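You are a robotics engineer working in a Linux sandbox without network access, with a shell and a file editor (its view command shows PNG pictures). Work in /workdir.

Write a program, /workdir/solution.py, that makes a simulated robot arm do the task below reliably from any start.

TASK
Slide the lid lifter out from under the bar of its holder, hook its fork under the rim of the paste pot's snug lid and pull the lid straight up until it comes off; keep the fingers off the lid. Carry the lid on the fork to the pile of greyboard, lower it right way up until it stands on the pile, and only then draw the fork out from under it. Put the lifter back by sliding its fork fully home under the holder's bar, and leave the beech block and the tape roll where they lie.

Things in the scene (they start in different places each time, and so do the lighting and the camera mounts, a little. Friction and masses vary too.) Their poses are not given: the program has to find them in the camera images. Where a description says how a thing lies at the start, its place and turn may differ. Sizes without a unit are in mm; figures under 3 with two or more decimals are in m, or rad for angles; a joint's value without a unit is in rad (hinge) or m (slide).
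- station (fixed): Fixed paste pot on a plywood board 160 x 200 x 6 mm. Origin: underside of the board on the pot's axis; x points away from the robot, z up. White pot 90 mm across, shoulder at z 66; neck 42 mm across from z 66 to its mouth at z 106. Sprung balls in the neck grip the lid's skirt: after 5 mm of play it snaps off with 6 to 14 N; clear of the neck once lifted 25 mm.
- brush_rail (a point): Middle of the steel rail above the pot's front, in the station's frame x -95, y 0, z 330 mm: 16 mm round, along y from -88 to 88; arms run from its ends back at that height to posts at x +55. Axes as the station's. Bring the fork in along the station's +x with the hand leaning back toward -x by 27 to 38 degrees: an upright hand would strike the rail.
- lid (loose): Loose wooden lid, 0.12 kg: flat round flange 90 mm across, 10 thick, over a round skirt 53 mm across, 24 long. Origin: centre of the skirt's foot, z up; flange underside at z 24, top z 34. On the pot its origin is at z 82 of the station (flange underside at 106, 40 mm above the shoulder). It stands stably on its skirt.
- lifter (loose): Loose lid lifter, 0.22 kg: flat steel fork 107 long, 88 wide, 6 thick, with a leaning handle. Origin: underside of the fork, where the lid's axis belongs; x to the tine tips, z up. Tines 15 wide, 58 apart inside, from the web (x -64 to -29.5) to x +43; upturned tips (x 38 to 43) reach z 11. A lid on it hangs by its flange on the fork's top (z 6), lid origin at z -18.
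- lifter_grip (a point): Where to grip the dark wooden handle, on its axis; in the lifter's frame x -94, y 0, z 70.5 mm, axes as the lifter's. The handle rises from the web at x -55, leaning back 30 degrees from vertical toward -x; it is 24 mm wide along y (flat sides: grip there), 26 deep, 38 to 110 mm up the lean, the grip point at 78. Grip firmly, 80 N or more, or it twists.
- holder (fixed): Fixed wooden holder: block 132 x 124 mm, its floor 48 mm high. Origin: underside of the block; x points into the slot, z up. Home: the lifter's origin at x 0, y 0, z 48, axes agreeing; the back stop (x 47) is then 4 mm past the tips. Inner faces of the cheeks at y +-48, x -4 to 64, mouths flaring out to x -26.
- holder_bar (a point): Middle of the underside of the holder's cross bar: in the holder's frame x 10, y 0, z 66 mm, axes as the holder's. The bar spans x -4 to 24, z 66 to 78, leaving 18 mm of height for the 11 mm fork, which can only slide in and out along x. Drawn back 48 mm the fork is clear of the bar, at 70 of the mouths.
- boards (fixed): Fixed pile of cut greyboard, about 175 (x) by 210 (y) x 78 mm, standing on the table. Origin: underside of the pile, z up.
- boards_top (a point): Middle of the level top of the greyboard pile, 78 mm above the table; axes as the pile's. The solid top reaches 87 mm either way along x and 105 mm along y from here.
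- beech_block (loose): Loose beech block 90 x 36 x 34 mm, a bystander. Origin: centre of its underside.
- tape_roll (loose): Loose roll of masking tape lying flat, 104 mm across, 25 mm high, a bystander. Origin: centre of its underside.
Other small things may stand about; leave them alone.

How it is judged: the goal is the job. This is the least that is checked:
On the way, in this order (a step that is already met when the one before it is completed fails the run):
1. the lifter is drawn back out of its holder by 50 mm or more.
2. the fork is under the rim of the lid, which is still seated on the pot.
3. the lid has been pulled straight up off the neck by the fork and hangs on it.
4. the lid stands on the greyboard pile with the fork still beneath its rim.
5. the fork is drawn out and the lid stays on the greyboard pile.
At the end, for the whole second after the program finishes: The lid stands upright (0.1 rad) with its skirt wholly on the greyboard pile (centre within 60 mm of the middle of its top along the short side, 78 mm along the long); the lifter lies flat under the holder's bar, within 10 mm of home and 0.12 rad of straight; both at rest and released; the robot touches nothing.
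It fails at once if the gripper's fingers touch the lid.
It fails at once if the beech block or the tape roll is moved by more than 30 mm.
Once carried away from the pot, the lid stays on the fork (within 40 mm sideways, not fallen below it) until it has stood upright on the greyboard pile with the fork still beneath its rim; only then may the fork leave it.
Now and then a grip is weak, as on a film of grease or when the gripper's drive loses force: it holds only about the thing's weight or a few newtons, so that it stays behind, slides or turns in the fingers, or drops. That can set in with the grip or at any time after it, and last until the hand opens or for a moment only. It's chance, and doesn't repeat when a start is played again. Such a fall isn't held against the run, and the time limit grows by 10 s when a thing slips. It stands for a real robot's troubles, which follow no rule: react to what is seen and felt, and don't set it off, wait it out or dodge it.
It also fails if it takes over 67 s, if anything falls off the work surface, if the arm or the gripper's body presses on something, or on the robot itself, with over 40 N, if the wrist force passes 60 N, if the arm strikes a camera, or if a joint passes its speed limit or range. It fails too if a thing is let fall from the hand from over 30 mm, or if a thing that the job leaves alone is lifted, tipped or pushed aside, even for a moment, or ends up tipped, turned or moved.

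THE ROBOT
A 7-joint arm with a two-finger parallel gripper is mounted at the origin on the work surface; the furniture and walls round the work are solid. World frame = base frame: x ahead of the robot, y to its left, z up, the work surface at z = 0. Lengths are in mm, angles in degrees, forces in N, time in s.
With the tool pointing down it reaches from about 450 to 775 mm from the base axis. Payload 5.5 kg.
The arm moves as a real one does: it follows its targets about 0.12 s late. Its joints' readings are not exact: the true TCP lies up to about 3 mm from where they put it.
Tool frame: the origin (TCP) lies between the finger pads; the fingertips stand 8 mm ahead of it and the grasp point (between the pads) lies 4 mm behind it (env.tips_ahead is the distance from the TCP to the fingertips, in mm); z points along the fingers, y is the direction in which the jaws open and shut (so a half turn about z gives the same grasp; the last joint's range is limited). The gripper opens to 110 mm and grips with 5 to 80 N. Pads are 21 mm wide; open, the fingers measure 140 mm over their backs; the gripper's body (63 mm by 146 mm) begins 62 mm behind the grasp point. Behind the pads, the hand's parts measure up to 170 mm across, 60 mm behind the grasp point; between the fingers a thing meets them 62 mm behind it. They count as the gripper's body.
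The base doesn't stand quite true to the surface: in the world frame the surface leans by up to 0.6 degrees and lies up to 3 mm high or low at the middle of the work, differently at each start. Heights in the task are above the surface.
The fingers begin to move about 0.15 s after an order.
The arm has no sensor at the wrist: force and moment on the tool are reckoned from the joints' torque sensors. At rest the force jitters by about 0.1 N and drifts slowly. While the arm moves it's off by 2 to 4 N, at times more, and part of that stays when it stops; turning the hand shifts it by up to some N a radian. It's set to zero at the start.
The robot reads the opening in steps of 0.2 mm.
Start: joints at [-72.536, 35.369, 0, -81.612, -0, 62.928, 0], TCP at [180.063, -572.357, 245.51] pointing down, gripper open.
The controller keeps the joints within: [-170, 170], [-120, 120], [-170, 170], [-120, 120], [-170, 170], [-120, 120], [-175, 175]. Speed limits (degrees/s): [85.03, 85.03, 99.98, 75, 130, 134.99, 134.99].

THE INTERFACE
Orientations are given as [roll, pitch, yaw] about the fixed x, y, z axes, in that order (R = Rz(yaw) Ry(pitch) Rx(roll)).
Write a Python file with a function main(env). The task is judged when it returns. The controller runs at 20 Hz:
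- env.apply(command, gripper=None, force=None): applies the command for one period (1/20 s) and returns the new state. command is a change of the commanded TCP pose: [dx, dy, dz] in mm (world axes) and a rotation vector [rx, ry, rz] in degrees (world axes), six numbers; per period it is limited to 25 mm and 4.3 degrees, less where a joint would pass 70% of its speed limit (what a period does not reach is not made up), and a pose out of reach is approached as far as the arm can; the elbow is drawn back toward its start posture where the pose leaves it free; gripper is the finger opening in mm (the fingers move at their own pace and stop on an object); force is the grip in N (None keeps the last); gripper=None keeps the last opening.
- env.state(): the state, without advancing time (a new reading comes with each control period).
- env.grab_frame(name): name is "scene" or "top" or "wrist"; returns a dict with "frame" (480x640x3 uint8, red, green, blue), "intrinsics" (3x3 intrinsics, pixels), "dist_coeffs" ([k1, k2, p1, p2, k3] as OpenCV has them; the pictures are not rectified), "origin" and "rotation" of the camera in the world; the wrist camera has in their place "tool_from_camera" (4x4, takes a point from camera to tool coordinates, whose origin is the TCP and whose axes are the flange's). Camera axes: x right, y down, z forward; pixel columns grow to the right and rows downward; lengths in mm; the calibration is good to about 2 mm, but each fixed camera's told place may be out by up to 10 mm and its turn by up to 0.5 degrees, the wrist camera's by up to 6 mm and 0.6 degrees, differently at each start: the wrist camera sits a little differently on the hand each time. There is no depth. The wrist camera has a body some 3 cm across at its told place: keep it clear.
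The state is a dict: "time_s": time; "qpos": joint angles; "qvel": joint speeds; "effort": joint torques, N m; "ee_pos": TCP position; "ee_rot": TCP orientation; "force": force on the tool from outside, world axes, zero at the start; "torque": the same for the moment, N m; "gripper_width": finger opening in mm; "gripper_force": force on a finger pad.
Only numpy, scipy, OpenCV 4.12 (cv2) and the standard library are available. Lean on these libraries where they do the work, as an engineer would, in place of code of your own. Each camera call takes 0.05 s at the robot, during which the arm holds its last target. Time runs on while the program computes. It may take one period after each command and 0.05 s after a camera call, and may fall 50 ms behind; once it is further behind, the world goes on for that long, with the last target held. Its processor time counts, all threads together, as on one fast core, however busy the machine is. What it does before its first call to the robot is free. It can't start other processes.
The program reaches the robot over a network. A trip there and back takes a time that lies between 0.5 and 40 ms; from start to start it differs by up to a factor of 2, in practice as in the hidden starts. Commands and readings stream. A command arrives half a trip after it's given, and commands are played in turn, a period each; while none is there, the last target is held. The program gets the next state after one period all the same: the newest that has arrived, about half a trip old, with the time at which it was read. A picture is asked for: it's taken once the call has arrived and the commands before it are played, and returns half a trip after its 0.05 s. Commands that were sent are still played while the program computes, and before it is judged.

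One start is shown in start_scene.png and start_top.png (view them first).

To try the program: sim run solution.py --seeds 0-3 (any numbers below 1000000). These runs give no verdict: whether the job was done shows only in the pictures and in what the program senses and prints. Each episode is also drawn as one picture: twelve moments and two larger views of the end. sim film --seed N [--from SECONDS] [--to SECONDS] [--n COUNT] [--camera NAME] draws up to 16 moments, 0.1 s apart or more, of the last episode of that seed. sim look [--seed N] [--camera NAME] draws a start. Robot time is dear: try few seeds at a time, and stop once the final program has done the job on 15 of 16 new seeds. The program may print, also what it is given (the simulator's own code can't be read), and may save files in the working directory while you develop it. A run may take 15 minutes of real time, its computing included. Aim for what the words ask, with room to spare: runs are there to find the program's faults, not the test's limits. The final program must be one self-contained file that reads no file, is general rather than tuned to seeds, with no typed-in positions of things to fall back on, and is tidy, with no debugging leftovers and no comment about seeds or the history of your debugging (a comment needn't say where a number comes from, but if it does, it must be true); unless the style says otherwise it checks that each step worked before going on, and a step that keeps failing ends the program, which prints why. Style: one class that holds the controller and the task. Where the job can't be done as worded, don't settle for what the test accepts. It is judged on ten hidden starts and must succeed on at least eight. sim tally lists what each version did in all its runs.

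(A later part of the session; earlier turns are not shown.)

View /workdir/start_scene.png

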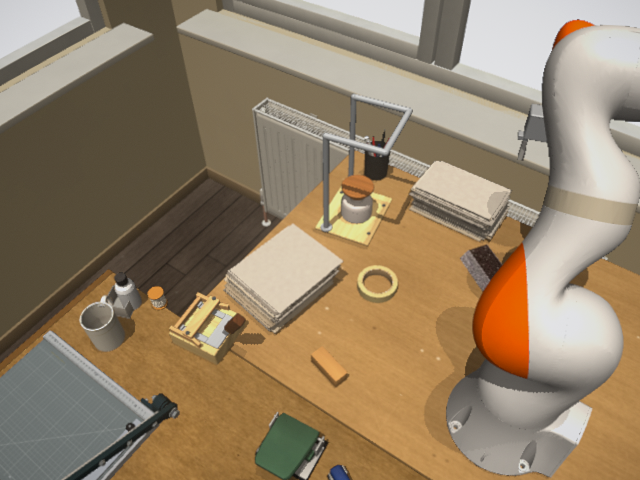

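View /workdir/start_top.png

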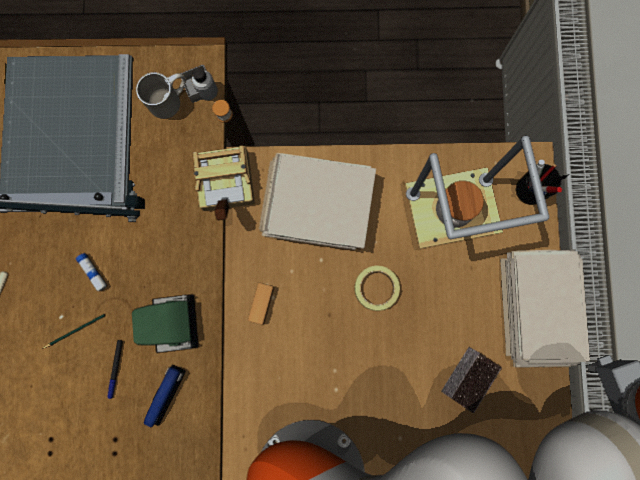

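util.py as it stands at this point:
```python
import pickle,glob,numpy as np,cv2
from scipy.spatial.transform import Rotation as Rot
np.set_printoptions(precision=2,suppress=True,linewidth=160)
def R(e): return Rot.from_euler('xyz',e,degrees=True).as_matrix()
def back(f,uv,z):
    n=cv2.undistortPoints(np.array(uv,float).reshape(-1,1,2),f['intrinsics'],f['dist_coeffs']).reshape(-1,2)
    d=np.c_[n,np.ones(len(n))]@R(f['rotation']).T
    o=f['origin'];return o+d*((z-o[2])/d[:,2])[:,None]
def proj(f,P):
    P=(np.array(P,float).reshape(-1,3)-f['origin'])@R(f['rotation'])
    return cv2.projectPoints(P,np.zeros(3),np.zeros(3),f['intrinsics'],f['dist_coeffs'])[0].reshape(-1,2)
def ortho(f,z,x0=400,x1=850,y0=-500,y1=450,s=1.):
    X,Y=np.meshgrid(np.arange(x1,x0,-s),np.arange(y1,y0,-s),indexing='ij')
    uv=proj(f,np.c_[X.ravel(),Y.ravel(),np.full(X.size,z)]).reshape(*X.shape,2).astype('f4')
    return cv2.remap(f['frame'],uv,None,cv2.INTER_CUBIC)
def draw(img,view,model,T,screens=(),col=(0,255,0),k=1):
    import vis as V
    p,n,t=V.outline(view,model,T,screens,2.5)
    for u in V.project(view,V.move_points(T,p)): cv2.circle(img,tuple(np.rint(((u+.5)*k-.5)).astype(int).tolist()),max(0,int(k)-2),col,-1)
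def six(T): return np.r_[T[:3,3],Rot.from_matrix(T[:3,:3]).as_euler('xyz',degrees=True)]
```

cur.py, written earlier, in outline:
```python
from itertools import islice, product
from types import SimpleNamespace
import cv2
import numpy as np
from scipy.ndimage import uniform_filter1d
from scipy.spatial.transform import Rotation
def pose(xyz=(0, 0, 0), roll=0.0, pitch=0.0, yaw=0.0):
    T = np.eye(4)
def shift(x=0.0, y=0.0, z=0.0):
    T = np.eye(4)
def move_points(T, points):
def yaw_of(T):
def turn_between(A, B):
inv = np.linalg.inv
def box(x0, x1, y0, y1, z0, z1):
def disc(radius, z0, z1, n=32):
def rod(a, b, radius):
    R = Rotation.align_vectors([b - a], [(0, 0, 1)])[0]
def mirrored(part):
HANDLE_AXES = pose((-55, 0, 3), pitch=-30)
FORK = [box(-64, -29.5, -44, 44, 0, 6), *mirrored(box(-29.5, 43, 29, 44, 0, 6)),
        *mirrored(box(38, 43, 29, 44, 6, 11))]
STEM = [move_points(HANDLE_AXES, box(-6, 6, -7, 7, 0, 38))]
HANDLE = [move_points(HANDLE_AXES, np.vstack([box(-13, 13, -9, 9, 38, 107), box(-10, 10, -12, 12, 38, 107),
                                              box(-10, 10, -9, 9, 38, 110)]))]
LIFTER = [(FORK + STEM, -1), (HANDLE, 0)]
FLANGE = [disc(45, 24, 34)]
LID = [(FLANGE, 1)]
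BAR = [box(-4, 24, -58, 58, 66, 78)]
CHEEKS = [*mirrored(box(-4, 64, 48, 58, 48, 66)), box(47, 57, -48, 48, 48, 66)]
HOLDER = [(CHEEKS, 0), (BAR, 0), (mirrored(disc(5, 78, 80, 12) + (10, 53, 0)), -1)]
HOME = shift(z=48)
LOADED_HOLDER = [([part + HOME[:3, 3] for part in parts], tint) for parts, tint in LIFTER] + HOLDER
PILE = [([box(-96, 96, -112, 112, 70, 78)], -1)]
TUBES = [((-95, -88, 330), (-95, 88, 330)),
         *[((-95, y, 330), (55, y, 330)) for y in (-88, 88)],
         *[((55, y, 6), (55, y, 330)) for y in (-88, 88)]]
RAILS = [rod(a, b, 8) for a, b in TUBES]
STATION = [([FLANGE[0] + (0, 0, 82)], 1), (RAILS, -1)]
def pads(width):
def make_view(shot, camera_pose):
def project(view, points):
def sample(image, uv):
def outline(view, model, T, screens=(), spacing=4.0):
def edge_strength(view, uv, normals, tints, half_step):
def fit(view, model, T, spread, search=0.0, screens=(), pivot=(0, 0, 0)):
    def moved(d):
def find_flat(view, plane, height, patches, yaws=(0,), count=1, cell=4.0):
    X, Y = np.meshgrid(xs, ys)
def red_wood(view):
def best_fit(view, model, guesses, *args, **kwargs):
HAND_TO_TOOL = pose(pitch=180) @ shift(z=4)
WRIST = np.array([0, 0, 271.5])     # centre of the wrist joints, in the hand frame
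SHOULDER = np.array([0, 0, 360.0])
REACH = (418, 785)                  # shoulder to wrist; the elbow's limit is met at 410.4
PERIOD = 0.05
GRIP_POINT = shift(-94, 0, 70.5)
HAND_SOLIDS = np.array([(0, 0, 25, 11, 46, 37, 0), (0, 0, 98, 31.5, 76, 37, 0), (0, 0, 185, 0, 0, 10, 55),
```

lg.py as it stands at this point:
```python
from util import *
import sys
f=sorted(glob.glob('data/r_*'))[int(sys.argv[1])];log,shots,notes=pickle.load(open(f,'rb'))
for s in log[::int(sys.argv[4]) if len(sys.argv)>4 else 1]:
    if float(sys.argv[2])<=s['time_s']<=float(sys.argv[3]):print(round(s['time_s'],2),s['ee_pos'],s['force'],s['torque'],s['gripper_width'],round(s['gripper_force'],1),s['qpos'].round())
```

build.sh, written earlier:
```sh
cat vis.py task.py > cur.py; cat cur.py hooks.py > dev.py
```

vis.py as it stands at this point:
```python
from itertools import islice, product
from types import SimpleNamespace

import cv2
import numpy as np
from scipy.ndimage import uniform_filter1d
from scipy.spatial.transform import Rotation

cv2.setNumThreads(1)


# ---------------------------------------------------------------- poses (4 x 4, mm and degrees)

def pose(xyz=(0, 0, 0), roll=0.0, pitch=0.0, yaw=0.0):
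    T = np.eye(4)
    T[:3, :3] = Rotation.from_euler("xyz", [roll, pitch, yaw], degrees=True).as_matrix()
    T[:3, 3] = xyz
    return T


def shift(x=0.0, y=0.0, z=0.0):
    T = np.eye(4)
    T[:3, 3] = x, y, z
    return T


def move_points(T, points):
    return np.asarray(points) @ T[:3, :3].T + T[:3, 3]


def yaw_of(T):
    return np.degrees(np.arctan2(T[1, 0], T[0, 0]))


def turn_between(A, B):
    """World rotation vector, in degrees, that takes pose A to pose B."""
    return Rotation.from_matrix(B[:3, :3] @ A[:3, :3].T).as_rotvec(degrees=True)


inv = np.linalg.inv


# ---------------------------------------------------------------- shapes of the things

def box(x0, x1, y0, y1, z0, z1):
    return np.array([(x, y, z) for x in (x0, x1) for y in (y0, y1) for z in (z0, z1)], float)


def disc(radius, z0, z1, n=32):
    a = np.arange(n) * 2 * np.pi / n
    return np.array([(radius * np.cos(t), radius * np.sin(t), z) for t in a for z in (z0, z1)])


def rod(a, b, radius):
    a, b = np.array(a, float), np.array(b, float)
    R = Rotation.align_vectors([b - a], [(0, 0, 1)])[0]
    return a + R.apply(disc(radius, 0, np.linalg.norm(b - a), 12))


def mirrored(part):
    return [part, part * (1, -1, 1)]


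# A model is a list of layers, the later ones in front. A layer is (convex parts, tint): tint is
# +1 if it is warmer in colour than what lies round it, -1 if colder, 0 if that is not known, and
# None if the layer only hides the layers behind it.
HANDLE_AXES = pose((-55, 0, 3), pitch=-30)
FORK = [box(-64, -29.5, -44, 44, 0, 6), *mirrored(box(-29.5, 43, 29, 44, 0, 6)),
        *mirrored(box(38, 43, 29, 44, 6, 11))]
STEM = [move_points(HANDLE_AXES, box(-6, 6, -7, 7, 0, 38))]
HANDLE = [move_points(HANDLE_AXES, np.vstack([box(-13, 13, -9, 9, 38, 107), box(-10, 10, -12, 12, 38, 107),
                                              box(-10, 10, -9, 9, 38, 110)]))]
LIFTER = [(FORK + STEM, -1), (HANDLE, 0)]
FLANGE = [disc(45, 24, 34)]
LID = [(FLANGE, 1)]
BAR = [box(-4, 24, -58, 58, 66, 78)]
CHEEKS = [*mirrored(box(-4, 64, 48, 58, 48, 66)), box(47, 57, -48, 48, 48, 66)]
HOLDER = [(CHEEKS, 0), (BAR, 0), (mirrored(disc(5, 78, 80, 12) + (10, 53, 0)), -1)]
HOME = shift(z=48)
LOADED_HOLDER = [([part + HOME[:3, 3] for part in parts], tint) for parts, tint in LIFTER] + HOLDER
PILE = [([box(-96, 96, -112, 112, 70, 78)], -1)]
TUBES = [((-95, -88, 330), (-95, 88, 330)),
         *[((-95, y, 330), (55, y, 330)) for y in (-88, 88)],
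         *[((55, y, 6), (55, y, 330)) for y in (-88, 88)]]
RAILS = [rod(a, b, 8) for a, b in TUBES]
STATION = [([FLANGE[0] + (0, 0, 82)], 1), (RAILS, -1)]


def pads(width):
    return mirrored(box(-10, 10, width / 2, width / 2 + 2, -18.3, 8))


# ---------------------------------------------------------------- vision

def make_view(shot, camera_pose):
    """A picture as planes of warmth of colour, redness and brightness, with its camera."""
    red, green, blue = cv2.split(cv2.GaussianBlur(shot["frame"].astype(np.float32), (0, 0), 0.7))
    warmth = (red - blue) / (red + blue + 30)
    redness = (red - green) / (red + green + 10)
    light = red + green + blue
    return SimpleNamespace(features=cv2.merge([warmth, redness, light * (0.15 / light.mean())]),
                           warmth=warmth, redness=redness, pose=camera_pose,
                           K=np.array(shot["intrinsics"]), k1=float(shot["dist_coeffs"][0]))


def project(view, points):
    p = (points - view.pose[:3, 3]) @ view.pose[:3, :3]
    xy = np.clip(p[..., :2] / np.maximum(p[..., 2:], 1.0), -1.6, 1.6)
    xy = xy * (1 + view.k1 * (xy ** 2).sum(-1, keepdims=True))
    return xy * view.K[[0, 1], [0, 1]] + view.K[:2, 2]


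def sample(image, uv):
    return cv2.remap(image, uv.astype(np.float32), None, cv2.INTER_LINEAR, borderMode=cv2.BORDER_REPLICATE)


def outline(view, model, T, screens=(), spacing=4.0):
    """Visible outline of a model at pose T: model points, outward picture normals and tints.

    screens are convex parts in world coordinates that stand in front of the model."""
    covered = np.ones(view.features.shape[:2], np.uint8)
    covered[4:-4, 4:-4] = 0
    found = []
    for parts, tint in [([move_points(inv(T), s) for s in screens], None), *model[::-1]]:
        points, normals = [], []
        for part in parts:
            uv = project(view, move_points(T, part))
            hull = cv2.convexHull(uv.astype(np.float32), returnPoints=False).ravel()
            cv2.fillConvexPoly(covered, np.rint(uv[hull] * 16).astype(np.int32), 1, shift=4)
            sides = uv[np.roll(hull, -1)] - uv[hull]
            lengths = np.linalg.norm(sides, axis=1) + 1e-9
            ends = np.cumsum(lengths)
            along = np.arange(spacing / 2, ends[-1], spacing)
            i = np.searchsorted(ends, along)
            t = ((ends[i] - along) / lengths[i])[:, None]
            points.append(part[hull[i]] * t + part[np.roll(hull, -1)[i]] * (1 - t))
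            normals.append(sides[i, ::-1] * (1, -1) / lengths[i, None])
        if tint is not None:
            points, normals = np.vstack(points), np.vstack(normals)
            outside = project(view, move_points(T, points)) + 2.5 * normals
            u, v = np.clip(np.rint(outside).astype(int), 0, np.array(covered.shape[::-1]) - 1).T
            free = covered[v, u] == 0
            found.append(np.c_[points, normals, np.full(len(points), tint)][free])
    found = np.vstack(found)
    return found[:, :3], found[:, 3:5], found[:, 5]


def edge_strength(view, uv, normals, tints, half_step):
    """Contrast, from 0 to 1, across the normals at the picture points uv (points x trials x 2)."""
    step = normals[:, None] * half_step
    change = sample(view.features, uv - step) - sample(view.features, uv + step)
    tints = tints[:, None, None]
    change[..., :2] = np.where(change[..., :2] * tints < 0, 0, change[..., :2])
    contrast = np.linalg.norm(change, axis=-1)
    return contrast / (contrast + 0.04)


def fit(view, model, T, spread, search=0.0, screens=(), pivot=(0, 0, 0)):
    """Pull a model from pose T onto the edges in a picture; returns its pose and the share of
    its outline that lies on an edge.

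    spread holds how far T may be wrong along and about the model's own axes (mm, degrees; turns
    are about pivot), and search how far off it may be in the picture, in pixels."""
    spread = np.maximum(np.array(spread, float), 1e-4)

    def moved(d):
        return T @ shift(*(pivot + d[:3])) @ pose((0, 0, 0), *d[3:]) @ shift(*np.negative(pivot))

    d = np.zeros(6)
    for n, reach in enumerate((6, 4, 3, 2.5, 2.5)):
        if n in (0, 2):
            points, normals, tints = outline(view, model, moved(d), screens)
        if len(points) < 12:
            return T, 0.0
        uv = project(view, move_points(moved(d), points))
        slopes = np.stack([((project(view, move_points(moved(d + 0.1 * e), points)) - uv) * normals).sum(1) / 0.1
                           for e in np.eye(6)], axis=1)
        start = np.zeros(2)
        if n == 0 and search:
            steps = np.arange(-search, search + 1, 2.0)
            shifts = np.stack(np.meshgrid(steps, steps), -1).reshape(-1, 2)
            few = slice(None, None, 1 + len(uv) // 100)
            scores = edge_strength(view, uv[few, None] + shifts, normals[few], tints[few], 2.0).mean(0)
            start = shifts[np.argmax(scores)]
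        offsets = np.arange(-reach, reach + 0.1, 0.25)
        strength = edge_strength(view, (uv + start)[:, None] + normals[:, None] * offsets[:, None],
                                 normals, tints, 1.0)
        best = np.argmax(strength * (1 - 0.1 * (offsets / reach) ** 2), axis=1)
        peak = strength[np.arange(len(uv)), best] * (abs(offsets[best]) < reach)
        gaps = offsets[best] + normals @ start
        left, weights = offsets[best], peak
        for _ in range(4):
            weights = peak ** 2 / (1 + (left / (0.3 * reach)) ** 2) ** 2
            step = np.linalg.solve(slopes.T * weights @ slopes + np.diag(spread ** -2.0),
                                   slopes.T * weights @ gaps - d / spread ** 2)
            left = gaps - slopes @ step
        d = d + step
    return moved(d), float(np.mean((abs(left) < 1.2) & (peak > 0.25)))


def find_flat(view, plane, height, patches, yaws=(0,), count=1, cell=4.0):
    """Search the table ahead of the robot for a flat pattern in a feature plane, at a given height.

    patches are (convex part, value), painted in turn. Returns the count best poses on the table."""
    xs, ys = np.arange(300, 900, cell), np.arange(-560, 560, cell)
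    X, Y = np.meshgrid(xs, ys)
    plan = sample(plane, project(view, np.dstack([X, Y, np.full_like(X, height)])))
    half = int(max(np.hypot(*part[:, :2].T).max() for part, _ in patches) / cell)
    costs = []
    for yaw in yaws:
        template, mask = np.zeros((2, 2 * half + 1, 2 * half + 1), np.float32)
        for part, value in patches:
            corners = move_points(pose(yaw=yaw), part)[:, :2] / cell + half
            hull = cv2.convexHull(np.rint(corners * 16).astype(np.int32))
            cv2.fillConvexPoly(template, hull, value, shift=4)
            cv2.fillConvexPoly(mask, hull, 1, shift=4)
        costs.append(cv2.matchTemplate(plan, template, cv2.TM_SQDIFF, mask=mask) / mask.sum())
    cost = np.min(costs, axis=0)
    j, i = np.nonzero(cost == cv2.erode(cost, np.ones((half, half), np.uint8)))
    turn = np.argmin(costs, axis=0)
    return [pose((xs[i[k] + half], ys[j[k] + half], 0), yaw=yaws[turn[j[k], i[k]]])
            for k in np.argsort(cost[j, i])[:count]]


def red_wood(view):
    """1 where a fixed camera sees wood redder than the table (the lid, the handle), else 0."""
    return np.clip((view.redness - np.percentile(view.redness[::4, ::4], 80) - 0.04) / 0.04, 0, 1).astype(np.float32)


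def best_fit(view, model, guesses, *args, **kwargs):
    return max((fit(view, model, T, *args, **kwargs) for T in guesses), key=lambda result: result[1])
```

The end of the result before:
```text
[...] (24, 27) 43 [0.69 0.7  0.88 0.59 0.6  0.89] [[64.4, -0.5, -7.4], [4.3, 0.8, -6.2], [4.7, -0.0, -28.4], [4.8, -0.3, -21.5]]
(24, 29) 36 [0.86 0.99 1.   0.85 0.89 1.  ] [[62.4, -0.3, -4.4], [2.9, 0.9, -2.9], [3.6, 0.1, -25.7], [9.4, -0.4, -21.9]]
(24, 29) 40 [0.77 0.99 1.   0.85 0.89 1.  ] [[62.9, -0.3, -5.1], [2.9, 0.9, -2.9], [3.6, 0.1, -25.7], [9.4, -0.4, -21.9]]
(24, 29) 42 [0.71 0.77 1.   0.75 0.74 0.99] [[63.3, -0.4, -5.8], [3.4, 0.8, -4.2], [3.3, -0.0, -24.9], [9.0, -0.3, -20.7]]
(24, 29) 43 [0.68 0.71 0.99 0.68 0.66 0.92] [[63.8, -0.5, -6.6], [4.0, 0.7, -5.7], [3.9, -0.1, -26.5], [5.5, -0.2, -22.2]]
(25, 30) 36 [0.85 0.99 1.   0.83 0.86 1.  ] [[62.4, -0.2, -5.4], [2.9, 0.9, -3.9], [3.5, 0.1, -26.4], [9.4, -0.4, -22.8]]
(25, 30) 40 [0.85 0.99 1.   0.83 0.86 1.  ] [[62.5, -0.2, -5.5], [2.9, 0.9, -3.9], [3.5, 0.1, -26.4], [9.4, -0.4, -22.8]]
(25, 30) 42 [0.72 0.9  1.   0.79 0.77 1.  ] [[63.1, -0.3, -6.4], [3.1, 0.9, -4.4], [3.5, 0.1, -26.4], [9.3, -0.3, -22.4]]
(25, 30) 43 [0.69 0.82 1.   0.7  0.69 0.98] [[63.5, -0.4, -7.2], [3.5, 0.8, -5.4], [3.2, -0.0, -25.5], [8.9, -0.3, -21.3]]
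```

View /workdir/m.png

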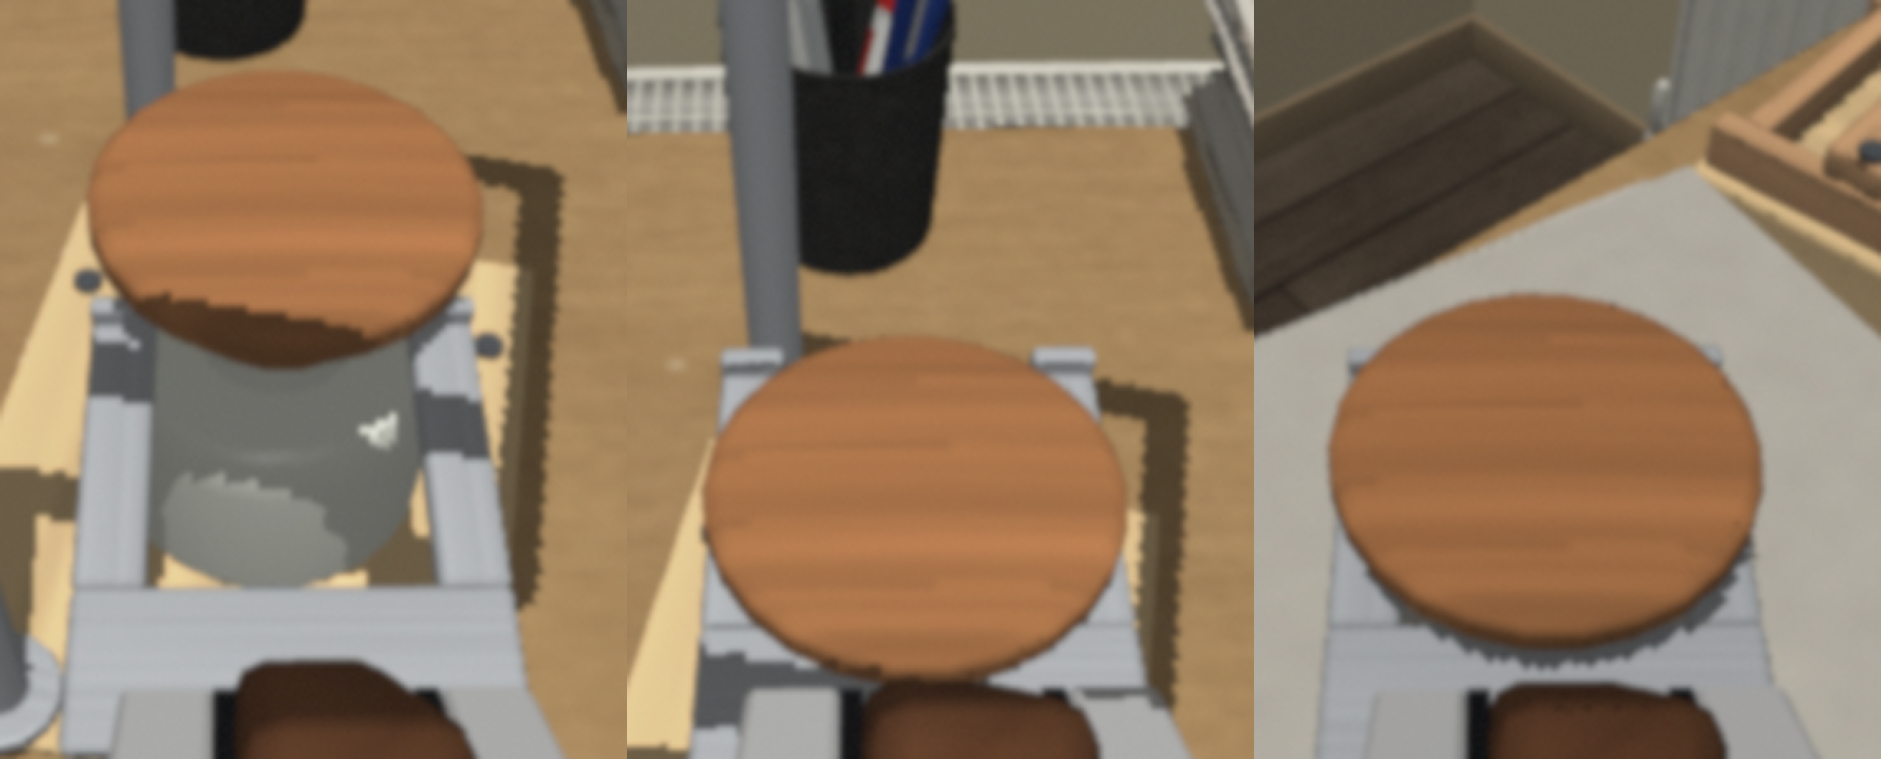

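```bash
cd /workdir; cat > t6.py <<'E'
from util import *
from cur import *
log,shots,notes=pickle.load(open(sorted(glob.glob('data/r_*'))[0],'rb'))
N=[(make_view(shots[j][1],cp),T,j) for name,j,cp,m,T in notes if name=='lid'][:6]
G={j:T for name,j,cp,m,T in notes if name=='grip'}
print([six(G[j]).round(1).tolist() for _,_,j in N])
sk=disc(26.5,0,24)
for R0 in (45,44.5,44):
 for zs,r in (((24,27),36),((26,28),41),((27,29),41),((27,30),41),((25,28),40),((28,30),41)):
    M=[([np.vstack([disc(R0,*zs,48),disc(r,24,34,48)]),sk],1)]
    res=[fit(v,M,T,(6,6,10,0,0,0),8) for v,T,j in N];res=[fit(v,M,T,(6,6,10,0,0,0)) for (v,_,j),(T,q) in zip(N,res)]
    print(R0,zs,r,np.array([q for _,q in res]),[res[i][0][:3,3].round(1).tolist() for i in (0,1,2,5)],np.array([(inv(G[j])@T)[:3,3] for (T,q),(_,_,j) in zip(res,N)])[[3,4]].round(1).tolist())
E
python3 t6.py
```

```text
[[638.3, -200.0, 108.0, 0.0, 0.1, -92.5], [639.6, -235.9, 85.2, -0.0, 0.4, -92.1], [636.3, -294.6, 83.9, -0.1, 1.0, -92.5], [637.4, -299.2, 126.4, 0.0, 0.7, -92.1], [606.8, 203.1, 121.3, -0.0, 1.4, -40.9], [608.3, 200.9, 88.8, 0.0, 0.1, -41.0]]
45 (24, 27) 36 [0.88 0.97 1.   0.96 1.   1.  ] [[638.0, -295.1, 84.1], [637.5, -295.1, 84.4], [637.2, -296.0, 84.3], [610.7, 198.4, 81.4]] [[2.6, 0.2, -23.0], [8.6, -0.3, -20.0]]
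45 (26, 28) 41 [0.91 0.87 1.   0.85 0.79 0.97] [[637.6, -297.1, 80.4], [636.9, -298.0, 78.8], [637.3, -296.1, 82.1], [610.8, 198.0, 78.7]] [[2.1, 0.2, -23.6], [7.7, -0.2, -19.8]]
45 (27, 29) 41 [0.91 0.89 1.   0.9  0.94 1.  ] [[637.7, -296.9, 80.3], [637.1, -296.4, 80.1], [637.3, -295.7, 82.1], [610.4, 198.7, 79.3]] [[2.1, 0.2, -24.5], [8.0, -0.3, -21.5]]
45 (27, 30) 41 [0.95 0.97 0.99 0.93 1.   1.  ] [[637.6, -297.7, 79.0], [637.2, -296.6, 79.9], [637.2, -296.0, 81.3], [610.7, 198.4, 78.4]] [[2.7, 0.2, -26.0], [8.8, -0.4, -23.2]]
45 (25, 28) 40 [0.91 0.9  1.   0.89 0.91 1.  ] [[637.7, -297.2, 80.9], [636.9, -297.9, 79.8], [637.3, -296.3, 82.7], [610.9, 198.0, 79.6]] [[2.7, 0.2, -24.1], [8.5, -0.3, -20.8]]
45 (28, 30) 41 [0.91 0.87 0.97 0.98 1.   0.98] [[637.8, -296.3, 80.0], [637.4, -295.1, 81.0], [637.3, -295.3, 81.9], [610.1, 199.1, 79.3]] [[2.1, 0.2, -25.6], [8.1, -0.3, -22.8]]
44.5 (24, 27) 36 [0.96 0.95 1.   0.95 1.   1.  ] [[637.9, -293.8, 85.2], [637.7, -293.3, 86.1], [637.4, -294.5, 86.4], [609.5, 199.6, 83.6]] [[1.1, 0.3, -20.8], [7.0, -0.2, -17.9]]
44.5 (26, 28) 41 [0.8  0.82 1.   0.82 0.76 0.96] [[637.6, -295.6, 81.6], [637.1, -296.3, 80.2], [637.4, -294.8, 83.7], [609.8, 199.0, 80.2]] [[0.6, 0.3, -21.5], [6.1, -0.1, -17.6]]
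44.5 (27, 29) 41 [0.85 0.79 1.   0.85 0.82 0.99] [[637.9, -294.5, 82.4], [637.2, -295.1, 81.1], [637.5, -294.4, 83.7], [609.4, 199.5, 80.6]] [[0.5, 0.3, -22.2], [6.2, -0.1, -18.8]]
44.5 (27, 30) 41 [0.87 0.88 1.   0.93 0.97 1.  ] [[637.8, -295.1, 81.1], [637.3, -295.1, 81.1], [637.4, -294.7, 83.1], [609.6, 199.5, 80.3]] [[1.1, 0.3, -23.8], [7.0, -0.2, -20.7]]
44.5 (25, 28) 40 [0.84 0.91 1.   0.82 0.81 0.99] [[637.7, -295.3, 82.7], [637.1, -296.3, 81.2], [637.4, -295.1, 84.2], [609.9, 198.9, 81.0]] [[1.0, 0.3, -21.6], [6.6, -0.1, -17.8]]
44.5 (28, 30) 41 [0.8  0.87 0.99 0.97 1.   1.  ] [[637.9, -293.7, 81.9], [637.5, -293.4, 82.3], [637.5, -294.0, 83.5], [609.1, 200.1, 80.9]] [[0.5, 0.3, -23.2], [6.3, -0.1, -20.4]]
44 (24, 27) 36 [0.95 0.98 1.   0.93 1.   1.  ] [[638.0, -291.8, 87.1], [637.8, -291.6, 87.7], [637.6, -293.1, 88.3], [608.4, 200.7, 85.6]] [[-0.5, 0.4, -18.5], [5.2, -0.1, -15.5]]
44 (26, 28) 41 [0.84 0.8  0.98 0.75 0.73 0.95] [[637.7, -293.8, 82.7], [637.3, -294.5, 81.8], [637.5, -293.6, 84.9], [608.9, 199.9, 81.5]] [[-1.0, 0.5, -19.3], [4.4, 0.1, -15.3]]
44 (27, 29) 41 [0.75 0.76 1.   0.84 0.79 0.98] [[637.9, -292.8, 82.8], [637.4, -293.5, 82.3], [637.7, -293.2, 85.0], [608.5, 200.3, 81.8]] [[-0.9, 0.4, -20.4], [4.5, 0.0, -16.6]]
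44 (27, 30) 41 [0.8  0.82 1.   0.83 0.81 1.  ] [[638.0, -292.9, 82.8], [637.4, -293.3, 82.5], [637.6, -293.4, 84.6], [608.6, 200.4, 81.7]] [[-0.5, 0.4, -21.4], [5.0, -0.0, -17.7]]
44 (25, 28) 40 [0.8  0.87 1.   0.8  0.77 0.98] [[637.9, -292.8, 85.1], [637.4, -293.9, 83.8], [637.6, -293.7, 85.9], [608.9, 200.0, 82.7]] [[-0.5, 0.4, -19.6], [4.9, 0.0, -15.5]]
44 (28, 30) 41 [0.77 0.82 1.   0.86 0.91 1.  ] [[638.1, -291.6, 83.5], [637.6, -292.0, 83.4], [637.7, -292.7, 85.3], [608.1, 201.0, 82.4]] [[-1.0, 0.5, -21.0], [4.6, -0.0, -17.8]]
```

```bash
cd /workdir; python3 lg.py -1 18.1 20; cat > t7.py <<'E'
from util import *
from cur import *
log,shots,notes=pickle.load(open(sorted(glob.glob('data/r_*'))[0],'rb'))
J=[j for name,j,cp,m,T in notes if name=='lid'][:6]
im=[cv2.resize(shots[j][1]['frame'][170:420,265:425],None,fx=2,fy=2,interpolation=cv2.INTER_CUBIC) for j in J]
im=np.hstack(im);im[::40,::4]=(0,255,0)
cv2.imwrite('m.png',im[...,::-1])
E
python3 t7.py
```

View /workdir/m.png

```text
18.12 [ 643.36 -144.2   154.51] [ 2.83 -2.8  -6.76] [ 1.85 -0.63  0.47] 23.716 79.8 [ 24.  61. -32. -73. -27.  60. 113.]
18.17 [ 643.35 -144.49  154.51] [ 2.79 -2.39 -7.09] [ 1.92 -0.64  0.46] 23.716 79.8 [ 24.  61. -31. -73. -27.  60. 113.]
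18.22 [ 643.37 -144.58  154.5 ] [ 2.46 -2.69 -7.23] [ 1.91 -0.62  0.44] 23.716 79.8 [ 24.  61. -31. -73. -27.  60. 113.]
18.33 [ 643.39 -144.62  154.47] [ 2.47 -3.18 -7.4 ] [ 1.84 -0.62  0.46] 23.716 80.0 [ 24.  61. -31. -73. -27.  60. 113.]
18.38 [ 643.4  -144.68  154.5 ] [ 2.68 -2.67 -7.07] [ 1.83 -0.62  0.46] 23.716 80.0 [ 24.  61. -31. -73. -27.  61. 113.]
18.43 [ 643.4  -144.96  154.57] [ 2.29 -3.1  -6.72] [ 1.77 -0.59  0.48] 23.716 80.0 [ 24.  61. -31. -73. -27.  61. 113.]
18.48 [ 643.41 -145.65  154.69] [ 2.81 -2.74 -6.83] [ 1.79 -0.64  0.52] 23.716 80.0 [ 23.  61. -31. -73. -27.  61. 113.]
18.53 [ 643.41 -146.93  154.85] [ 2.66 -2.52 -5.98] [ 1.72 -0.59  0.49] 23.716 80.0 [ 23.  61. -31. -73. -27.  61. 113.]
18.58 [ 643.37 -148.76  154.99] [ 2.47 -2.76 -6.93] [ 1.85 -0.61  0.45] 23.716 80.0 [ 23.  61. -31. -73. -28.  61. 114.]
18.63 [ 643.28 -150.99  155.1 ] [ 1.55 -2.28 -8.43] [ 2.05 -0.56  0.3 ] 23.716 80.0 [ 23.  61. -31. -73. -28.  60. 114.]
18.68 [ 643.18 -153.38  155.15] [ 0.68 -1.94 -7.52] [ 2.01 -0.45  0.19] 23.716 80.0 [ 23.  61. -31. -73. -28.  60. 113.]
18.73 [ 643.08 -155.85  155.18] [ 0.49 -2.46 -8.73] [ 2.11 -0.47  0.19] 23.716 80.0 [ 23.  61. -31. -74. -28.  60. 113.]
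18.78 [ 642.97 -158.34  155.19] [ 1.64 -2.03 -7.9 ] [ 2.06 -0.58  0.32] 23.716 80.0 [ 22.  61. -31. -74. -28.  60. 113.]
18.83 [ 642.86 -160.84  155.19] [ 1.36 -2.61 -7.92] [ 2.   -0.54  0.32] 23.716 80.0 [ 22.  61. -31. -74. -28.  60. 113.]
18.88 [ 642.77 -163.33  155.2 ] [ 2.87 -4.06 -7.84] [ 1.83 -0.7   0.54] 23.716 80.0 [ 22.  61. -31. -74. -28.  60. 113.]
18.93 [ 642.66 -165.83  155.2 ] [ 2.82 -3.76 -7.78] [ 1.85 -0.7   0.55] 23.716 80.0 [ 22.  61. -31. -74. -29.  59. 113.]
18.98 [ 642.56 -168.32  155.2 ] [ 1.93 -3.74 -8.26] [ 1.91 -0.61  0.44] 23.716 80.0 [ 21.  61. -31. -74. -29.  59. 113.]
19.03 [ 642.46 -170.83  155.2 ] [ 2.45 -3.5  -7.72] [ 1.87 -0.67  0.48] 23.716 80.0 [ 21.  61. -31. -74. -29.  59. 113.]
19.08 [ 642.36 -173.33  155.2 ] [ 2.42 -3.38 -7.48] [ 1.84 -0.65  0.5 ] 23.716 80.0 [ 21.  61. -31. -74. -29.  59. 113.]
19.13 [ 642.26 -175.82  155.21] [ 2.45 -2.47 -7.93] [ 2.02 -0.65  0.4 ] 23.716 80.0 [ 21.  61. -31. -74. -29.  59. 113.]
19.18 [ 642.16 -178.32  155.2 ] [ 0.74 -2.19 -8.17] [ 2.11 -0.5   0.21] 23.716 80.0 [ 21.  61. -30. -74. -29.  59. 113.]
19.23 [ 642.05 -180.82  155.2 ] [ 1.58 -1.66 -7.46] [ 2.06 -0.56  0.28] 23.716 80.0 [ 20.  61. -30. -74. -29.  58. 113.]
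19.28 [ 641.95 -183.31  155.2 ] [ 1.46 -2.49 -8.36] [ 2.08 -0.6   0.32] 23.716 80.0 [ 20.  61. -30. -74. -29.  58. 113.]
19.33 [ 641.85 -185.81  155.2 ] [ 0.26 -3.14 -8.23] [ 1.94 -0.44  0.22] 23.716 80.0 [ 20.  61. -30. -74. -30.  58. 113.]
19.38 [ 641.75 -188.31  155.2 ] [ 0.58 -2.9  -8.77] [ 2.07 -0.51  0.24] 23.716 80.0 [ 20.  61. -30. -74. -30.  58. 113.]
19.43 [ 641.65 -190.81  155.2 ] [ 1.63 -2.65 -8.04] [ 2.01 -0.59  0.35] 23.716 80.0 [ 19.  61. -30. -74. -30.  58. 113.]
19.48 [ 641.55 -193.3   155.2 ] [ 1.86 -2.44 -7.42] [ 1.91 -0.57  0.38] 23.716 80.0 [ 19.  61. -30. -74. -30.  58. 113.]
19.53 [ 641.45 -195.8   155.2 ] [ 2.92 -2.09 -6.96] [ 1.94 -0.67  0.47] 23.716 80.0 [ 19.  61. -30. -74. -30.  57. 113.]
19.58 [ 641.35 -198.28  155.2 ] [ 3.2  -1.56 -7.1 ] [ 2.01 -0.71  0.47] 23.716 80.0 [ 19.  61. -30. -75. -30.  57. 113.]
19.63 [ 641.24 -200.66  155.21] [ 2.34 -1.8  -6.73] [ 1.95 -0.57  0.37] 23.716 80.0 [ 19.  61. -30. -75. -30.  57. 112.]
19.68 [ 641.13 -202.77  155.22] [ 1.56 -2.78 -6.07] [ 1.78 -0.46  0.33] 23.716 80.0 [ 18.  61. -30. -75. -30.  57. 112.]
19.73 [ 641.05 -204.35  155.22] [ 1.89 -2.96 -6.31] [ 1.82 -0.51  0.35] 23.716 80.0 [ 18.  61. -30. -75. -30.  57. 112.]
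19.78 [ 641.   -205.36  155.22] [ 1.93 -3.11 -6.65] [ 1.82 -0.52  0.37] 23.716 80.0 [ 18.  61. -30. -75. -31.  57. 112.]
19.83 [ 640.99 -205.86  155.22] [ 1.69 -2.94 -7.02] [ 1.86 -0.53  0.36] 23.716 80.0 [ 18.  61. -30. -75. -31.  57. 112.]
19.88 [ 640.97 -206.07  155.22] [ 1.44 -2.72 -7.11] [ 1.89 -0.52  0.31] 23.716 80.0 [ 18.  61. -30. -75. -31.  57. 112.]
19.93 [ 640.99 -206.14  155.2 ] [ 1.55 -2.53 -7.25] [ 1.87 -0.52  0.34] 23.716 80.0 [ 18.  61. -30. -75. -31.  57. 112.]
```

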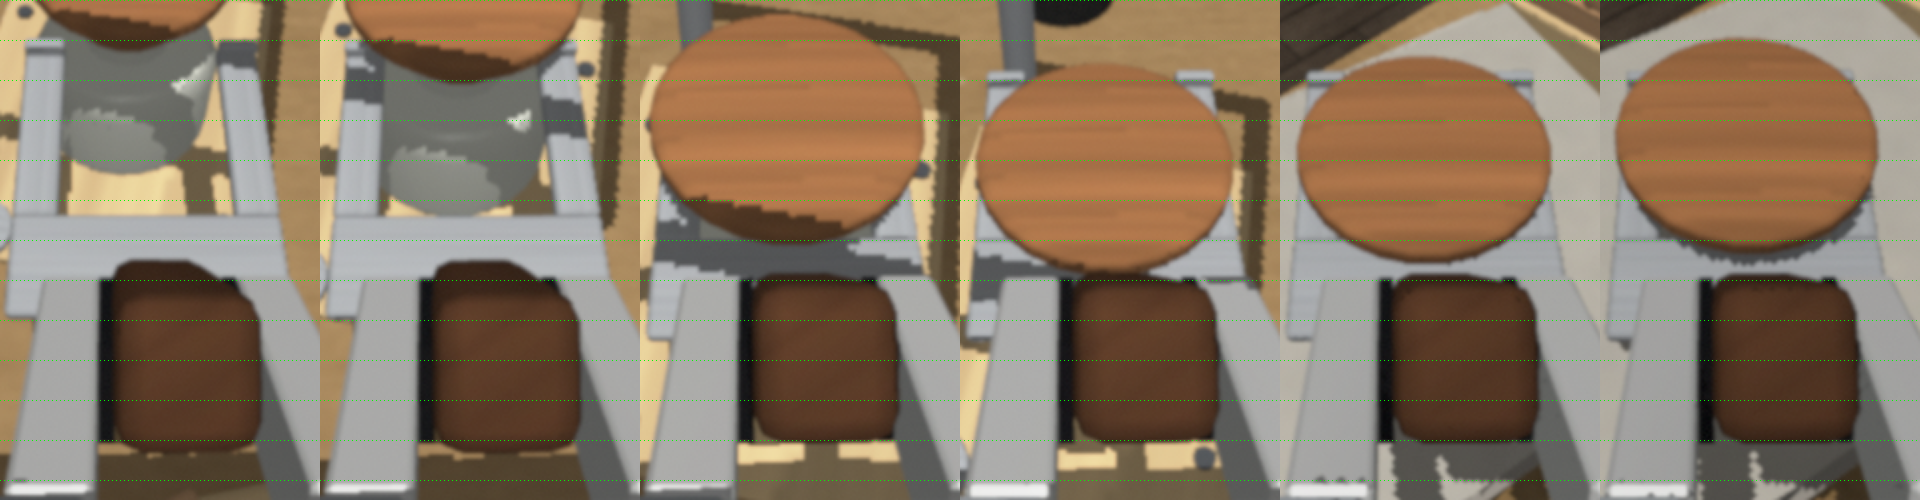

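```bash
cd /workdir; python3 - <<'E'
s=open('vis.py').read()
s=s.replace('''FLANGE = [disc(45, 24, 34)]
LID = [(FLANGE, 1)]''','''FLANGE = [np.vstack([disc(45, 24, 27, 48), disc(36, 27, 34)])]
LID = [(FLANGE + [disc(26.5, 0, 24)], 1)]''')
s=s.replace("float(np.mean((abs(left) < 1.2) & (peak > 0.25)))","np.sum((abs(left) < 1.2) & (peak > 0.25)) / (len(left) + 5)")
open('vis.py','w').write(s)
E
sh build.sh; cat > t8.py <<'E'
from util import *
from cur import *
import time
log,shots,notes=pickle.load(open(sorted(glob.glob('data/r_*'))[0],'rb'))
L={j:T for name,j,cp,m,T in notes if name=='lid'}
prev=None
for name,j,cp,m,T in notes:
    if name!='grip':continue
    st=shots[j][2];hand=pose(st['ee_pos'],*st['ee_rot'])@inv(HAND_TO_TOOL)
    t=st['time_s'];lean=51 if 14<t<30 else 10
    v=make_view(shots[j][1],cp);half=11.9
    sc=[move_points(hand,p) for p in [*mirrored(box(-11, 11, half, half + 17, -12, 62)), box(-33, 33, -85, 85, 60, 100)]]
    if j in L or 30<t<31:
        lid,q=fit(v,LID,L.get(j,lid if 30<t<31 else None),(4,4,3,0,0,0),8,sc);sc=sc+[move_points(lid,FLANGE[0])]
    nom=hand@pose(pitch=lean)
    out=[];t0=time.process_time()
    for a in (0,3,6,9):
        T,q=fit(v,LIFTER,nom@pose(pitch=a)@inv(GRIP_POINT),(3,1,3,.4,3,.5),0,sc,GRIP_POINT[:3,3]);d=six(inv(nom)@T@GRIP_POINT);out.append(f"{q:.2f} {d[[0,1,2,4]].round(1)}")
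    print(round(t,1),*out,round((time.process_time()-t0)/4,4),(inv(T)@lid)[:3,3] if j in L else '')
E
python3 t8.py
```

```text
6.1 0.71 [-1.5  0.1 -0.9 -1.4] 0.43 [0.1 0.1 0.7 2.2] 0.44 [-1.9 -0.1  1.3  2.3] 0.35 [-2.  -0.4  4.3  6.7] 0.0126 
7.6 0.86 [-1.   0.2 -0.5 -0.9] 0.87 [-0.8  0.1 -0.3 -0.7] 0.64 [-3.4 -0.   3.   1.8] 0.56 [-4.7 -0.3  4.5  2.9] 0.0127 
10.4 0.76 [-1.7 -0.3 -2.6 -1.4] 0.46 [ 0.4 -0.5  1.2  2.4] 0.51 [-2.  -0.2  1.2  2. ] 0.38 [-1.4 -0.7  1.   5.4] 0.0119 
14.2 0.92 [ 0.8  0.3 -0.6 -0.1] 0.80 [1.4 0.5 1.1 1.8] 0.75 [0.8 0.4 2.7 3.3] 0.31 [-0.5  1.   1.3  9. ] 0.01 
15.1 0.87 [ 1.   0.4 -1.3 -0.3] 0.77 [1.5 0.5 1.  2.1] 0.71 [1.2 0.5 2.  3.1] 0.25 [-0.4 -0.5  1.5  9.4] 0.0107 
17.2 0.83 [ 0.8  0.4 -0.5 -0. ] 0.84 [0.8 0.4 0.1 0.3] 0.70 [0.8 0.6 1.8 1.7] 0.35 [-0.9  0.9  1.8  8.9] 0.0109 [111.43   0.95   3.34]
18.3 0.77 [ 1.1 -0.2 -0.6  0.4] 0.77 [ 1.1 -0.2 -0.5  0.4] 0.57 [-0.1 -0.   2.9  3.4] 0.35 [-1.3 -0.9  2.   9. ] 0.0102 [71.67  2.98 20.83]
20.0 0.57 [-2.3 -0.4 -0.9  0.2] 0.81 [ 2.3  0.2 -2.9  5.2] 0.79 [ 2.2  0.3 -2.7  5.3] 0.53 [0.5 0.2 1.1 8.8] 0.0082 [9.38 0.1  9.17]
22.3 0.77 [ 0.9 -0.2 -1.9  4.6] 0.81 [ 1.  -0.1 -2.1  4.6] 0.80 [ 1.1 -0.1 -1.9  4.6] 0.65 [0.6 0.3 0.9 7.9] 0.0089 [ 10.65   0.45 -15.55]
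25.7 0.47 [-0.8 -0.2 -0.6  2.5] 0.76 [ 1.   0.1 -1.7  4.7] 0.75 [ 0.9  0.  -1.   4.9] 0.66 [0.7 0.4 1.  8.1] 0.0085 [ 15.12   0.03 -15.87]
27.3 0.42 [-2.3 -0.3 -0.5  1. ] 0.77 [ 0.7 -0.1 -0.7  4.9] 0.70 [ 0.6 -0.1 -0.3  5.1] 0.61 [0.7 0.2 0.7 8.2] 0.0086 [10.34 -0.31 -3.16]
30.9 0.87 [-2.4  0.  -3.1 -1.8] 0.88 [-2.3  0.  -3.  -1.7] 0.54 [0.3 0.4 0.5 3.3] 0.55 [-0.7 -0.   0.9  5.3] 0.0096 
32.7 0.82 [-1.6  0.1 -1.4 -0.7] 0.76 [-1.3  0.1 -0.8 -0.2] 0.59 [0.3 0.5 1.6 3. ] 0.60 [-1.5  0.2  1.4  3.1] 0.0124 [105.96  -0.66   2.41]
35.7 0.87 [-0.6  0.5 -0.  -0.1] 0.86 [-0.3  0.5  0.3  0.2] 0.68 [-2.2  0.3  1.9  1.5] 0.64 [-1.7  0.3  4.1  3.3] 0.0121 
36.7 0.84 [0.5 0.6 0.9 0.9] 0.84 [0.7 0.6 1.1 1. ] 0.64 [-2.2  0.3  3.7  2.9] 0.64 [-3.   0.1  4.   2.9] 0.0119
```

```bash
cd /workdir; cat > t8.py <<'E'
from util import *
from cur import *
log,shots,notes=pickle.load(open(sorted(glob.glob('data/r_*'))[0],'rb'))
L={j:T for name,j,cp,m,T in notes if name=='lid'}
V=[]
for name,j,cp,m,T in notes:
    st=shots[j][2];t=st['time_s']
    if name!='grip' or not 17<t<33:continue
    hand=pose(st['ee_pos'],*st['ee_rot'])@inv(HAND_TO_TOOL);lean=51 if 14<t<30 else 10
    v=make_view(shots[j][1],cp);half=11.9
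    sc=[move_points(hand,p) for p in [*mirrored(box(-11, 11, half, half + 17, -12, 62)), box(-33, 33, -85, 85, 60, 100)]]
    lid,q=fit(v,LID,L.get(j,lid if 30<t<31 else None),(4,4,6,0,0,0),8,sc)
    T,q=best_fit(v,LIFTER,[hand@pose(pitch=lean+a)@inv(GRIP_POINT) for a in(0,3,6)],(3,1,3,.4,3,.5),0,sc+[move_points(lid,FLANGE[0])],GRIP_POINT[:3,3])
    if 22<t<26: lid=T@shift(z=-18)
    V.append((v,lid,T,sc,t));print(t,six(T))
for R0,zs,r in ((45,(24,27),36),(45,(24,29),38),(45,(27,31),41),(45,(26,32),42),(44.5,(27,31),41),(44,(26,32),41),(44,(25,33),41)):
    M=[([np.vstack([disc(R0,*zs,48),disc(r,24,34,48)]),disc(26.5,0,24)],1)]
    print(R0,zs,r)
    for v,lid,T,sc,t in V:
        l,q=fit(v,M,lid,(6,6,10,0,0,0),8,sc);l,q=fit(v,M,l,(6,6,10,0,0,0),0,sc);print('   ',round(t,1),round(q,2),l[:3,3],(inv(T)@l)[:3,3])
E
python3 t8.py
```

```text
17.1667 [ 638.34 -199.45  108.07   -0.1     0.48  -92.48]
18.2833 [ 639.64 -235.92   85.09   -0.3     0.53  -92.03]
20.0 [ 637.27 -292.78   76.5    -0.3     4.96  -92.38]
22.2667 [ 637.78 -297.46  123.07   -0.27    3.43  -91.93]
25.7333 [606.51 203.31 121.15  -0.24   2.77 -40.96]
27.3083 [606.63 202.16  88.97  -0.27   1.67 -41.14]
30.925 [607.64 201.78  80.55   0.13  -1.71 -41.12]
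32.6917 [535.72 264.77  84.79   0.15  -0.68 -41.3 ]
45 (24, 27) 36
    17.2 0.85 [ 638.03 -295.21   83.94] [ 95.88   3.87 -23.32]
    18.3 0.91 [ 637.52 -295.23   84.36] [59.35 -0.01 -0.18]
    20.0 0.95 [ 637.19 -296.01   84.36] [2.55 0.01 8.11]
    22.3 0.94 [ 637.66 -298.17  106.57] [  1.7   -0.02 -16.43]
    25.7 0.95 [610.54 199.47 103.6 ] [  6.4   -0.19 -17.26]
    27.3 0.95 [610.68 198.37  81.46] [ 5.76 -0.15 -7.34]
    30.9 0.97 [609.79 198.2   82.34] [ 4.03 -1.28  1.68]
    32.7 0.83 [610.66 196.41  78.23] [101.33  -1.92  -7.76]
45 (24, 29) 38
    17.2 0.87 [ 637.62 -298.65   79.72] [ 99.37   3.62 -27.51]
    18.3 0.95 [ 637.23 -297.91   80.6 ] [62.08 -0.19 -3.92]
    20.0 0.95 [ 637.07 -297.41   81.15] [ 4.21 -0.03  5.04]
    22.3 0.93 [ 637.51 -299.29  103.42] [  3.01  -0.12 -19.51]
    25.7 0.95 [611.4  198.51 100.44] [  7.83  -0.33 -20.36]
    27.3 0.95 [611.69 197.21  78.28] [  7.37  -0.36 -10.49]
    30.9 0.97 [609.79 198.19  80.35] [ 3.97 -1.29 -0.31]
    32.7 0.83 [610.84 196.28  77.75] [101.55  -1.89  -8.24]
45 (27, 31) 41
    17.2 0.9 [ 637.5  -298.37   78.02] [ 99.11   3.49 -29.22]
    18.3 0.9 [ 637.22 -297.32   79.03] [61.5  -0.21 -5.5 ]
    20.0 0.95 [ 637.11 -296.81   79.59] [ 3.75 -0.01  3.42]
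    22.3 0.94 [ 637.57 -298.54  102.03] [  2.34  -0.07 -20.94]
    25.7 0.95 [610.83 199.09  99.05] [  7.09  -0.27 -21.78]
    27.3 0.95 [611.24 197.76  76.76] [  6.71  -0.23 -12.02]
    30.9 0.97 [609.79 198.19  78.36] [ 3.91 -1.29 -2.3 ]
    32.7 0.84 [609.98 197.01  77.23] [100.42  -1.91  -8.74]
45 (26, 32) 42
    17.2 0.9 [ 637.32 -301.15   75.4 ] [101.92   3.43 -31.81]
    18.3 0.94 [ 636.93 -299.68   76.55] [63.89 -0.4  -7.95]
    20.0 0.94 [ 637.02 -297.97   77.74] [ 5.07 -0.05  1.69]
    22.3 0.93 [ 637.45 -299.67  100.04] [  3.59  -0.15 -22.86]
    25.7 0.95 [611.87 198.06  96.71] [  8.66  -0.35 -24.05]
    27.3 0.95 [612.23 196.67  74.66] [  8.24  -0.38 -14.07]
    30.9 0.97 [609.79 198.19  77.35] [ 3.88 -1.29 -3.31]
    32.7 0.83 [610.22 196.88  77.67] [100.69  -1.86  -8.31]
44.5 (27, 31) 41
    17.2 0.84 [ 637.72 -295.84   80.07] [ 96.55   3.59 -27.18]
    18.3 0.83 [ 637.5  -295.19   80.97] [59.34 -0.01 -3.57]
    20.0 0.95 [ 637.31 -295.28   81.68] [2.04 0.12 5.38]
    22.3 0.93 [ 637.76 -297.01  104.28] [  0.67   0.05 -18.78]
    25.7 0.95 [609.69 200.24 101.32] [  5.37  -0.15 -19.59]
    27.3 0.95 [610.08 198.93  78.9 ] [ 5.01 -0.11 -9.92]
    30.9 0.97 [609.54 198.58  80.33] [ 3.53 -1.15 -0.32]
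    32.7 0.83 [609.5  197.53  77.6 ] [99.71 -1.84 -8.36]
44 (26, 32) 41
    17.2 0.89 [ 637.75 -296.09   79.87] [ 96.81   3.64 -27.38]
    18.3 0.84 [ 637.36 -295.4    80.59] [59.57 -0.15 -3.95]
    20.0 0.95 [ 637.4  -294.96   81.89] [1.7  0.19 5.56]
    22.3 0.93 [ 637.82 -296.62  104.54] [  0.27   0.1  -18.55]
    25.7 0.95 [609.63 200.35 101.23] [  5.25  -0.11 -19.69]
    27.3 0.95 [609.94 199.07  78.92] [ 4.81 -0.1  -9.92]
    30.9 0.97 [609.32 198.96  81.25] [ 3.14 -1.01  0.62]
    32.7 0.83 [609.33 197.59  77.76] [99.55 -1.91 -8.2 ]
44 (25, 33) 41
    17.2 0.81 [ 637.47 -298.54   77.89] [ 99.28   3.46 -29.34]
    18.3 0.86 [ 637.12 -297.4    78.73] [61.58 -0.31 -5.8 ]
    20.0 0.93 [ 637.25 -296.26   79.85] [3.17 0.11 3.64]
    22.3 0.89 [ 637.65 -297.94  102.31] [  1.73  -0.02 -20.7 ]
    25.7 0.93 [610.7  199.13  98.66] [  6.98  -0.32 -22.18]
    27.3 0.93 [611.24 197.9   76.4 ] [  6.64  -0.12 -12.38]
    30.9 0.97 [609.31 198.97  80.29] [ 3.1  -1.02 -0.35]
    32.7 0.83 [609.44 197.55  78.64] [99.67 -1.86 -7.33]
```

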